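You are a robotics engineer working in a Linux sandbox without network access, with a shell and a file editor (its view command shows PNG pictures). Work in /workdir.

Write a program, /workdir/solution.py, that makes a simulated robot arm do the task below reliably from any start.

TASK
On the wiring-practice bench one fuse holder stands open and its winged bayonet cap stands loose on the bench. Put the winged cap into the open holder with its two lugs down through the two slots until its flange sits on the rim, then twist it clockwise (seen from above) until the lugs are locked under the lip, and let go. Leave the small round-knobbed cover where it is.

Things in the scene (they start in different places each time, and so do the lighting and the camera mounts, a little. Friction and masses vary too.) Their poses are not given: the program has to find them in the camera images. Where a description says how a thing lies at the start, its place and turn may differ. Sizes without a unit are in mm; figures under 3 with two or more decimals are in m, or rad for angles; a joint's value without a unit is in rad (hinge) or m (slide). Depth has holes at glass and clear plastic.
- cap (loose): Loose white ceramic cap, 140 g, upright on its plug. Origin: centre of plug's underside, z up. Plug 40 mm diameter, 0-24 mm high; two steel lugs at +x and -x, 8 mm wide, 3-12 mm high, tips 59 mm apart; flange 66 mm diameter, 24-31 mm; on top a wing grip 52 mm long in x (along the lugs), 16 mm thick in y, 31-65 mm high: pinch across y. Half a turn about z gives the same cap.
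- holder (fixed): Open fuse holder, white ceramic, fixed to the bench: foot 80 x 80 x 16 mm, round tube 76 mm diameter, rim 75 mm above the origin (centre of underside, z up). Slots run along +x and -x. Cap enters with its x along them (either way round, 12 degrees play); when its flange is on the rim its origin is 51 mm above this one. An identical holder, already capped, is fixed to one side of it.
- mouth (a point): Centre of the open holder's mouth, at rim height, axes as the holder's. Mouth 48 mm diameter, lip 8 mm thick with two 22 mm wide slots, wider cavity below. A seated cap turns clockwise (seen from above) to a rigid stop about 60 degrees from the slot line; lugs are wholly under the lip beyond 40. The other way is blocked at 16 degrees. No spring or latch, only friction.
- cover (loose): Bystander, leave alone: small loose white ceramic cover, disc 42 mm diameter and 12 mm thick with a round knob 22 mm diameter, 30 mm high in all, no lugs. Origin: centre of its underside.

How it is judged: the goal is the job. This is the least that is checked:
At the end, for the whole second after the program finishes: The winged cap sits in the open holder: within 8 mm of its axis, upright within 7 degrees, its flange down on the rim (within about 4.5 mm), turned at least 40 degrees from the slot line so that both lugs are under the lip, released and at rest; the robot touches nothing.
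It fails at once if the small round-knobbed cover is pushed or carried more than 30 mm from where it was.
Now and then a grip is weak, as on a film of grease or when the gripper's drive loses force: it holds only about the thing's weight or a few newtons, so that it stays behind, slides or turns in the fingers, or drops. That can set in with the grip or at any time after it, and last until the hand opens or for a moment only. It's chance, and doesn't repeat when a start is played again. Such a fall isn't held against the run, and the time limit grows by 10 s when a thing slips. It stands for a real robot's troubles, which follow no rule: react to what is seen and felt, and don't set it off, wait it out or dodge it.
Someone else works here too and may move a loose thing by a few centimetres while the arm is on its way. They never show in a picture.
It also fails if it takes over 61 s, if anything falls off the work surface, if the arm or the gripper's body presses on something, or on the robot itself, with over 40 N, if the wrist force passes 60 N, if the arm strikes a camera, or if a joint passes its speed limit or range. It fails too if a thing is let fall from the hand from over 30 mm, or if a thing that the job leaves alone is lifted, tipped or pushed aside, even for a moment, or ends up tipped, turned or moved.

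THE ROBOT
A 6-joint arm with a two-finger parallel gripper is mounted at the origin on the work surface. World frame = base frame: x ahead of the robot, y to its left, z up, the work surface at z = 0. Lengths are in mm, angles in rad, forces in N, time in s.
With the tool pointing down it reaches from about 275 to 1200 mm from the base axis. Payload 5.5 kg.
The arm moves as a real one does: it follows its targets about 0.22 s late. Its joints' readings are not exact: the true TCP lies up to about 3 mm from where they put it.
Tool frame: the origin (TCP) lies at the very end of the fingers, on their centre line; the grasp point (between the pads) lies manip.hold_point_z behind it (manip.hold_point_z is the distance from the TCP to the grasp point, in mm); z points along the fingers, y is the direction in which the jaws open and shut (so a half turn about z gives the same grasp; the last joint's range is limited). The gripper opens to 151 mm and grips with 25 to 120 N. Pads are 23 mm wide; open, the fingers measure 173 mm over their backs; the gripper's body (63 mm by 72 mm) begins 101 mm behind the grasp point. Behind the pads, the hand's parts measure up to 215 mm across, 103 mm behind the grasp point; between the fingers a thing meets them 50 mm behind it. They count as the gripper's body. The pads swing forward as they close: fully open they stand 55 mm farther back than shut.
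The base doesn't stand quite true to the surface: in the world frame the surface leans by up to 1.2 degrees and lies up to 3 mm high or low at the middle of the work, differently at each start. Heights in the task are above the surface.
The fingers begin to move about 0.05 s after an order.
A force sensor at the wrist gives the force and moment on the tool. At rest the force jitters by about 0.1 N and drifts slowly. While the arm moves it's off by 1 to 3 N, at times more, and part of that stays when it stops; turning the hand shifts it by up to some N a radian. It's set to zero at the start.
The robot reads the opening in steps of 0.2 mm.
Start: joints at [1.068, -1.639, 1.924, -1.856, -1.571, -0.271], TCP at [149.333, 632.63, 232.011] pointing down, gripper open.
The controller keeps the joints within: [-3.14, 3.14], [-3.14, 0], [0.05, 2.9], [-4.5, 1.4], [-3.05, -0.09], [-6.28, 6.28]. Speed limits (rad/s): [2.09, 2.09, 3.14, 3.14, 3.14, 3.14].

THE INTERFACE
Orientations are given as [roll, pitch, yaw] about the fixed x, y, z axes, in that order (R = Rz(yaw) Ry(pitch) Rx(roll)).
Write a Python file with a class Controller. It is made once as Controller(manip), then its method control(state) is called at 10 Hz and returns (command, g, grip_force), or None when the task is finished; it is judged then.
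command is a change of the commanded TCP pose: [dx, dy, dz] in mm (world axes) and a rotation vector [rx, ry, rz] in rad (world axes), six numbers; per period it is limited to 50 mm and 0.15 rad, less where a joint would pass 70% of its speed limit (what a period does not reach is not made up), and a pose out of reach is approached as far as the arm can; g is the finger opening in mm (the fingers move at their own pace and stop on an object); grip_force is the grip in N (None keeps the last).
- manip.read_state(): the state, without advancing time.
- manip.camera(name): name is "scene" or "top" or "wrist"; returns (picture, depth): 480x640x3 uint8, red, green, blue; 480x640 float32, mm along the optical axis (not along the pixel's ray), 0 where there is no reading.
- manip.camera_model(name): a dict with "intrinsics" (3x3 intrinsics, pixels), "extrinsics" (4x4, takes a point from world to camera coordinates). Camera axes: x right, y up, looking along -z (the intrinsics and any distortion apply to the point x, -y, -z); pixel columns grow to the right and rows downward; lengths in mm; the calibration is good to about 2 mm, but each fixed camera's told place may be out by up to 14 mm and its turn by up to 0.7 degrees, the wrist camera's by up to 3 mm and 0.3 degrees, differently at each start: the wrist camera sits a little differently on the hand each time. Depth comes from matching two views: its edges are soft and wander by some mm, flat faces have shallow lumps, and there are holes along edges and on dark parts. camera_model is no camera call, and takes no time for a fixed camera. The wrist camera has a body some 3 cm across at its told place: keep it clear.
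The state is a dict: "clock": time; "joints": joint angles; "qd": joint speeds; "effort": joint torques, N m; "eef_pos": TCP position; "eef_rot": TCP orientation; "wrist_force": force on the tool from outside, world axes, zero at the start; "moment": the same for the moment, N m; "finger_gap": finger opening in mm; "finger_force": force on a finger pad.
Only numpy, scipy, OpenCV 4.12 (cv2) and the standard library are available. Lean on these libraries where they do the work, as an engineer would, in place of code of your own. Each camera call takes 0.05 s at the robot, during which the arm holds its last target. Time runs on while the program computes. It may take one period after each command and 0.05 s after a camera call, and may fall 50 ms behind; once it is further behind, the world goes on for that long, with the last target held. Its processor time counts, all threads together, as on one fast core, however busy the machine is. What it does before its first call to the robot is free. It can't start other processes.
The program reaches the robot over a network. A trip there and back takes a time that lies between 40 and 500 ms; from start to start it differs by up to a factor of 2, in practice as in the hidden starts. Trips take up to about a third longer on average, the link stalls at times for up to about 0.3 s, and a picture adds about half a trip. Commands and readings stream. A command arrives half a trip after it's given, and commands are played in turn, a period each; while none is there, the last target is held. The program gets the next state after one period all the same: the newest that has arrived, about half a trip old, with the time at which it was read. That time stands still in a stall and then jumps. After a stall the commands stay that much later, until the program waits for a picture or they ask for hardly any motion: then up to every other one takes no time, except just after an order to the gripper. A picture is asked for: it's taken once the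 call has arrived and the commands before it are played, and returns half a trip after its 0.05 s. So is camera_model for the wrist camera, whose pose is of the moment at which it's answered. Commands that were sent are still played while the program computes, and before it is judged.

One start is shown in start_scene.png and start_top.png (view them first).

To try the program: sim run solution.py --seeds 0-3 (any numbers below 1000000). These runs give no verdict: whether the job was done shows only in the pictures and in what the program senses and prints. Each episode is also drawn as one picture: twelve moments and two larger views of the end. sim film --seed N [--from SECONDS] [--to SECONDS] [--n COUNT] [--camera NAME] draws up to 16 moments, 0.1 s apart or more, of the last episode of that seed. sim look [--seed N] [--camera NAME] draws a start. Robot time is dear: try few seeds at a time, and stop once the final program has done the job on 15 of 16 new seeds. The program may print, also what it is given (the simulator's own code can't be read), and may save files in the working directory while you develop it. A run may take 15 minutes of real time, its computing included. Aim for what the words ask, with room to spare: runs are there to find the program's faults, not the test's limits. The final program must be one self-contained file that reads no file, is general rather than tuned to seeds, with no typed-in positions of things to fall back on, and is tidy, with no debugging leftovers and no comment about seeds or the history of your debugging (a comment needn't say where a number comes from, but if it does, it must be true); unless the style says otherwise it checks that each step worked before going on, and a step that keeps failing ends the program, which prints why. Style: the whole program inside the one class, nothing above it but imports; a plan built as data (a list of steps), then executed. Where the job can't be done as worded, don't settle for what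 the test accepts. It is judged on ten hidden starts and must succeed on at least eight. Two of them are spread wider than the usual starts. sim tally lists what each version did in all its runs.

View /workdir/start_scene.png

View /workdir/start_top.png

```bash
cd /workdir; ls -la; sim --help; sim run --help; sim film --help; sim look --help; nproc; python3 -c "import numpy,scipy,cv2;print(numpy.__version__,scipy.__version__,cv2.__version__)"
```

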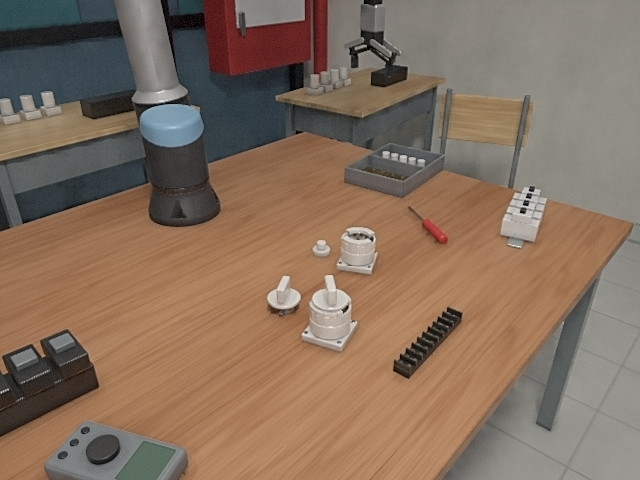

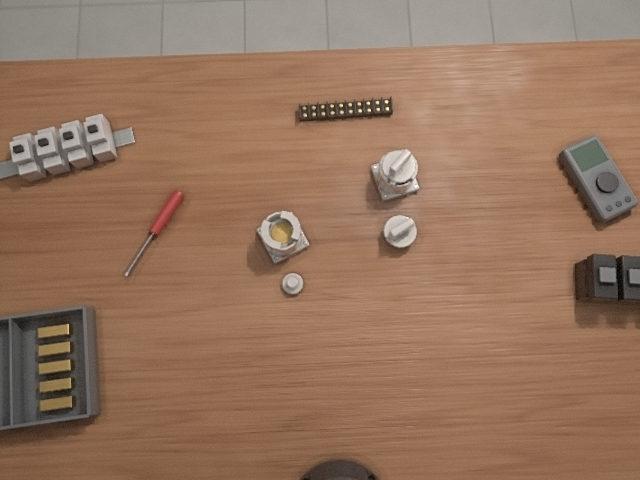

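```text
total 800
drwxr-xr-x  3 agent agent   4096 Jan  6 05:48 .
drwxr-xr-x 23 root  root    4096 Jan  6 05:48 ..
drwxr-xr-x  2 agent agent   4096 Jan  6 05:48 pics
-rw-r--r--  1 agent agent 421966 Jan  1  1970 start_scene.png
-rw-r--r--  1 agent agent 379126 Jan  1  1970 start_top.png
usage: sim [-h] {run,look,film,tally} ...

positional arguments:
  {run,look,film,tally}

options:
  -h, --help            show this help message and exit
usage: sim run [-h] [--seeds SEEDS] [--film] program

positional arguments:
  program

options:
  -h, --help     show this help message and exit
  --seeds SEEDS
  --film
usage: sim film [-h] [--seed SEED] [--from START] [--to STOP] [--n N]
                [--camera CAMERA]

options:
  -h, --help       show this help message and exit
  --seed SEED
  --from START
  --to STOP
  --n N
  --camera CAMERA
usage: sim look [-h] [--seed SEED] [--camera CAMERA]

options:
  -h, --help       show this help message and exit
  --seed SEED
  --camera CAMERA
4
2.3.5 1.16.1 4.12.0
```

```bash
cd /workdir; mkdir -p data; cat > probe.py <<'E'
import numpy as np, pickle, time, os
class Controller:
    def __init__(s, m):
        s.m=m; s.k=0
        print([a for a in dir(m) if not a.startswith('_')], m.hold_point_z)
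    def control(s, st):
        m=s.m
        print(st)
        d={'st':st}
        for n in ('top','scene','wrist'):
            d[n]=m.camera(n)+(m.camera_model(n),)
            print(n, m.read_state()['clock'], d[n][2])
        i=len([f for f in os.listdir('data') if f.startswith('p')])
        pickle.dump(d,open(f'data/p{i}.pkl','wb'))
        return None
E
sim run probe.py --seeds 0-0; ls data pics; for s in 1 2 3 4 5 6; do sim look --seed $s --camera top; done
```

```text
seed 0: ran (2.19 s)
  peaks (forces smoothed over 0.04 s; joint_speed as a share of its limit): {'wrist_N': 0.04, 'joint_speed': 0.0}
  printed:
    ['Unreachable', 'camera', 'camera_model', 'hold_point_z', 'read_state'] 18.0
    {'clock': 0.0, 'joints': array([ 1.06799287, -1.63870378,  1.92421367, -1.85629733, -1.57080098,
           -0.27101875]), 'qd': array([ 0.00030343, -0.00015701, -0.0010298 , -0.00054113, -0.00089288,
            0.00010287]), 'effort': array([ 8.70908971e-02, -4.07612133e+01, -4.70767360e+01, -4.51464940e+00,
           -3.17842991e-02,  2.79437486e-03]), 'eef_pos': array([149.33390056, 632.62069549, 232.0037905 ]), 'eef_rot': array([3.14159055e+00, 9.80543427e-06, 1.33901161e+00]), 'wrist_force': array([0., 0., 0.]), 'moment': array([-6.73817462e-05, -9.48082696e-04,  5.73505083e-04]), 'finger_force': 0.0, 'finger_gap': 150.72}
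    top 0.1917 {'intrinsics': array([[605.42008983,   0.        , 329.24841916],
           [  0.        , 605.42008983, 231.75933999],
           [  0.        ,   0.        ,   1.        ]]), 'extrinsics': array([[-2.99218127e-02, -9.99455052e-01, -1.39385880e-02,
             1.62054991e+01],
           [ 9.74836418e-01, -3.22609529e-02,  2.20574679e-01,
            -5.13752451e+02],
           [-2.20904149e-01, -6.98784897e-03,  9.75270489e-01,
            -1.10618739e+03],
           [ 0.00000000e+00,  0.00000000e+00,  0.00000000e+00,
             1.00000000e+00]])}
    scene 0.4333 {'intrinsics': array([[529.99158367,   0.        , 332.24267205],
           [  0.        , 529.99158367, 245.75185684],
           [  0.        ,   0.        ,   1.        ]]), 'extrinsics': array([[ 7.70372868e-01,  6.37531368e-01,  8.91060163e-03,
            -3.90977876e+02],
           [-3.22230199e-01,  3.77237540e-01,  8.68250849e-01,
             8.21118236e+01],
           [ 5.50175739e-01, -6.71748162e-01,  4.96045425e-01,
            -1.45954761e+03],
           [ 0.00000000e+00,  0.00000000e+00,  0.00000000e+00,
             1.00000000e+00]])}
    wrist 0.825 {'intrinsics': array([[443.67006025,   0.        , 317.77087132],
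           [  0.        , 443.67006025, 237.76747975],
           [  0.        ,   0.        ,   1.        ]]), 'extrinsics': array([[ 9.73001756e-01, -2.30787774e-01, -2.14169670e-03,
             1.33556208e+01],
           [ 2.14363248e-01,  9.07117086e-01, -3.62197446e-01,
            -5.33325343e+02],
           [ 8.55335120e-02,  3.51959650e-01,  9.32098934e-01,
            -6.95642174e+02],
           [ 0.00000000e+00,  0.00000000e+00,  0.00000000e+00,
             1.00000000e+00]])}
1 run
data:
p0.pkl

pics:
picture: /workdir/pics/look_1.png
picture: /workdir/pics/look_2.png
picture: /workdir/pics/look_3.png
picture: /workdir/pics/look_4.png
picture: /workdir/pics/look_5.png
picture: /workdir/pics/look_6.png
```

```bash
cd /workdir; cat > v.py <<'E'
import cv2,numpy as np,pickle
ims=[cv2.imread(f'pics/look_{i}.png') for i in range(1,7)]
print(ims[0].shape)
cv2.imwrite('m.png',np.vstack([np.hstack(ims[:3]),np.hstack(ims[3:])]))
d=pickle.load(open('data/p0.pkl','rb'))
rows=[]
for n in('top','scene','wrist'):
    im,dp,m=d[n]
    K=m['intrinsics'];T=np.linalg.inv(m['extrinsics'])
    print(n,T[:3,3])
    v,u=np.mgrid[:480,:640]
    P=np.stack([(u-K[0,2])/K[0,0]*dp,-(v-K[1,2])/K[1,1]*dp,-dp],-1)@T[:3,:3].T+T[:3,3]
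    h=cv2.applyColorMap(np.clip((P[...,2]+20)*2,0,255).astype('u1'),cv2.COLORMAP_TURBO);h[dp==0]=0
    rows.append(np.vstack([im[...,::-1],h]))
cv2.imwrite('m2.png',np.hstack(rows))
from scipy.spatial.transform import Rotation as R
st=d['st'];Rt=R.from_euler('xyz',st['eef_rot']).as_matrix()
print(Rt.T@(T[:3,3]-st['eef_pos']),Rt.T@T[:3,:3])
E
python3 v.py
```

View /workdir/m.png

View /workdir/m2.png

```text
(480, 640, 3)
top [ 256.94811382   -8.10734602 1192.37857657]
scene [1130.66534268 -762.16342733  656.19210337]
wrist [160.83102826 731.70882122 455.26685605]
[  99.07718017  -11.57187505 -223.26406142] [[-1.10304333e-03  9.32104912e-01  3.62186714e-01]
 [ 9.99997094e-01  2.51688708e-04  2.39776836e-03]
 [ 2.14381336e-03  3.62188307e-01 -9.32102481e-01]]
```

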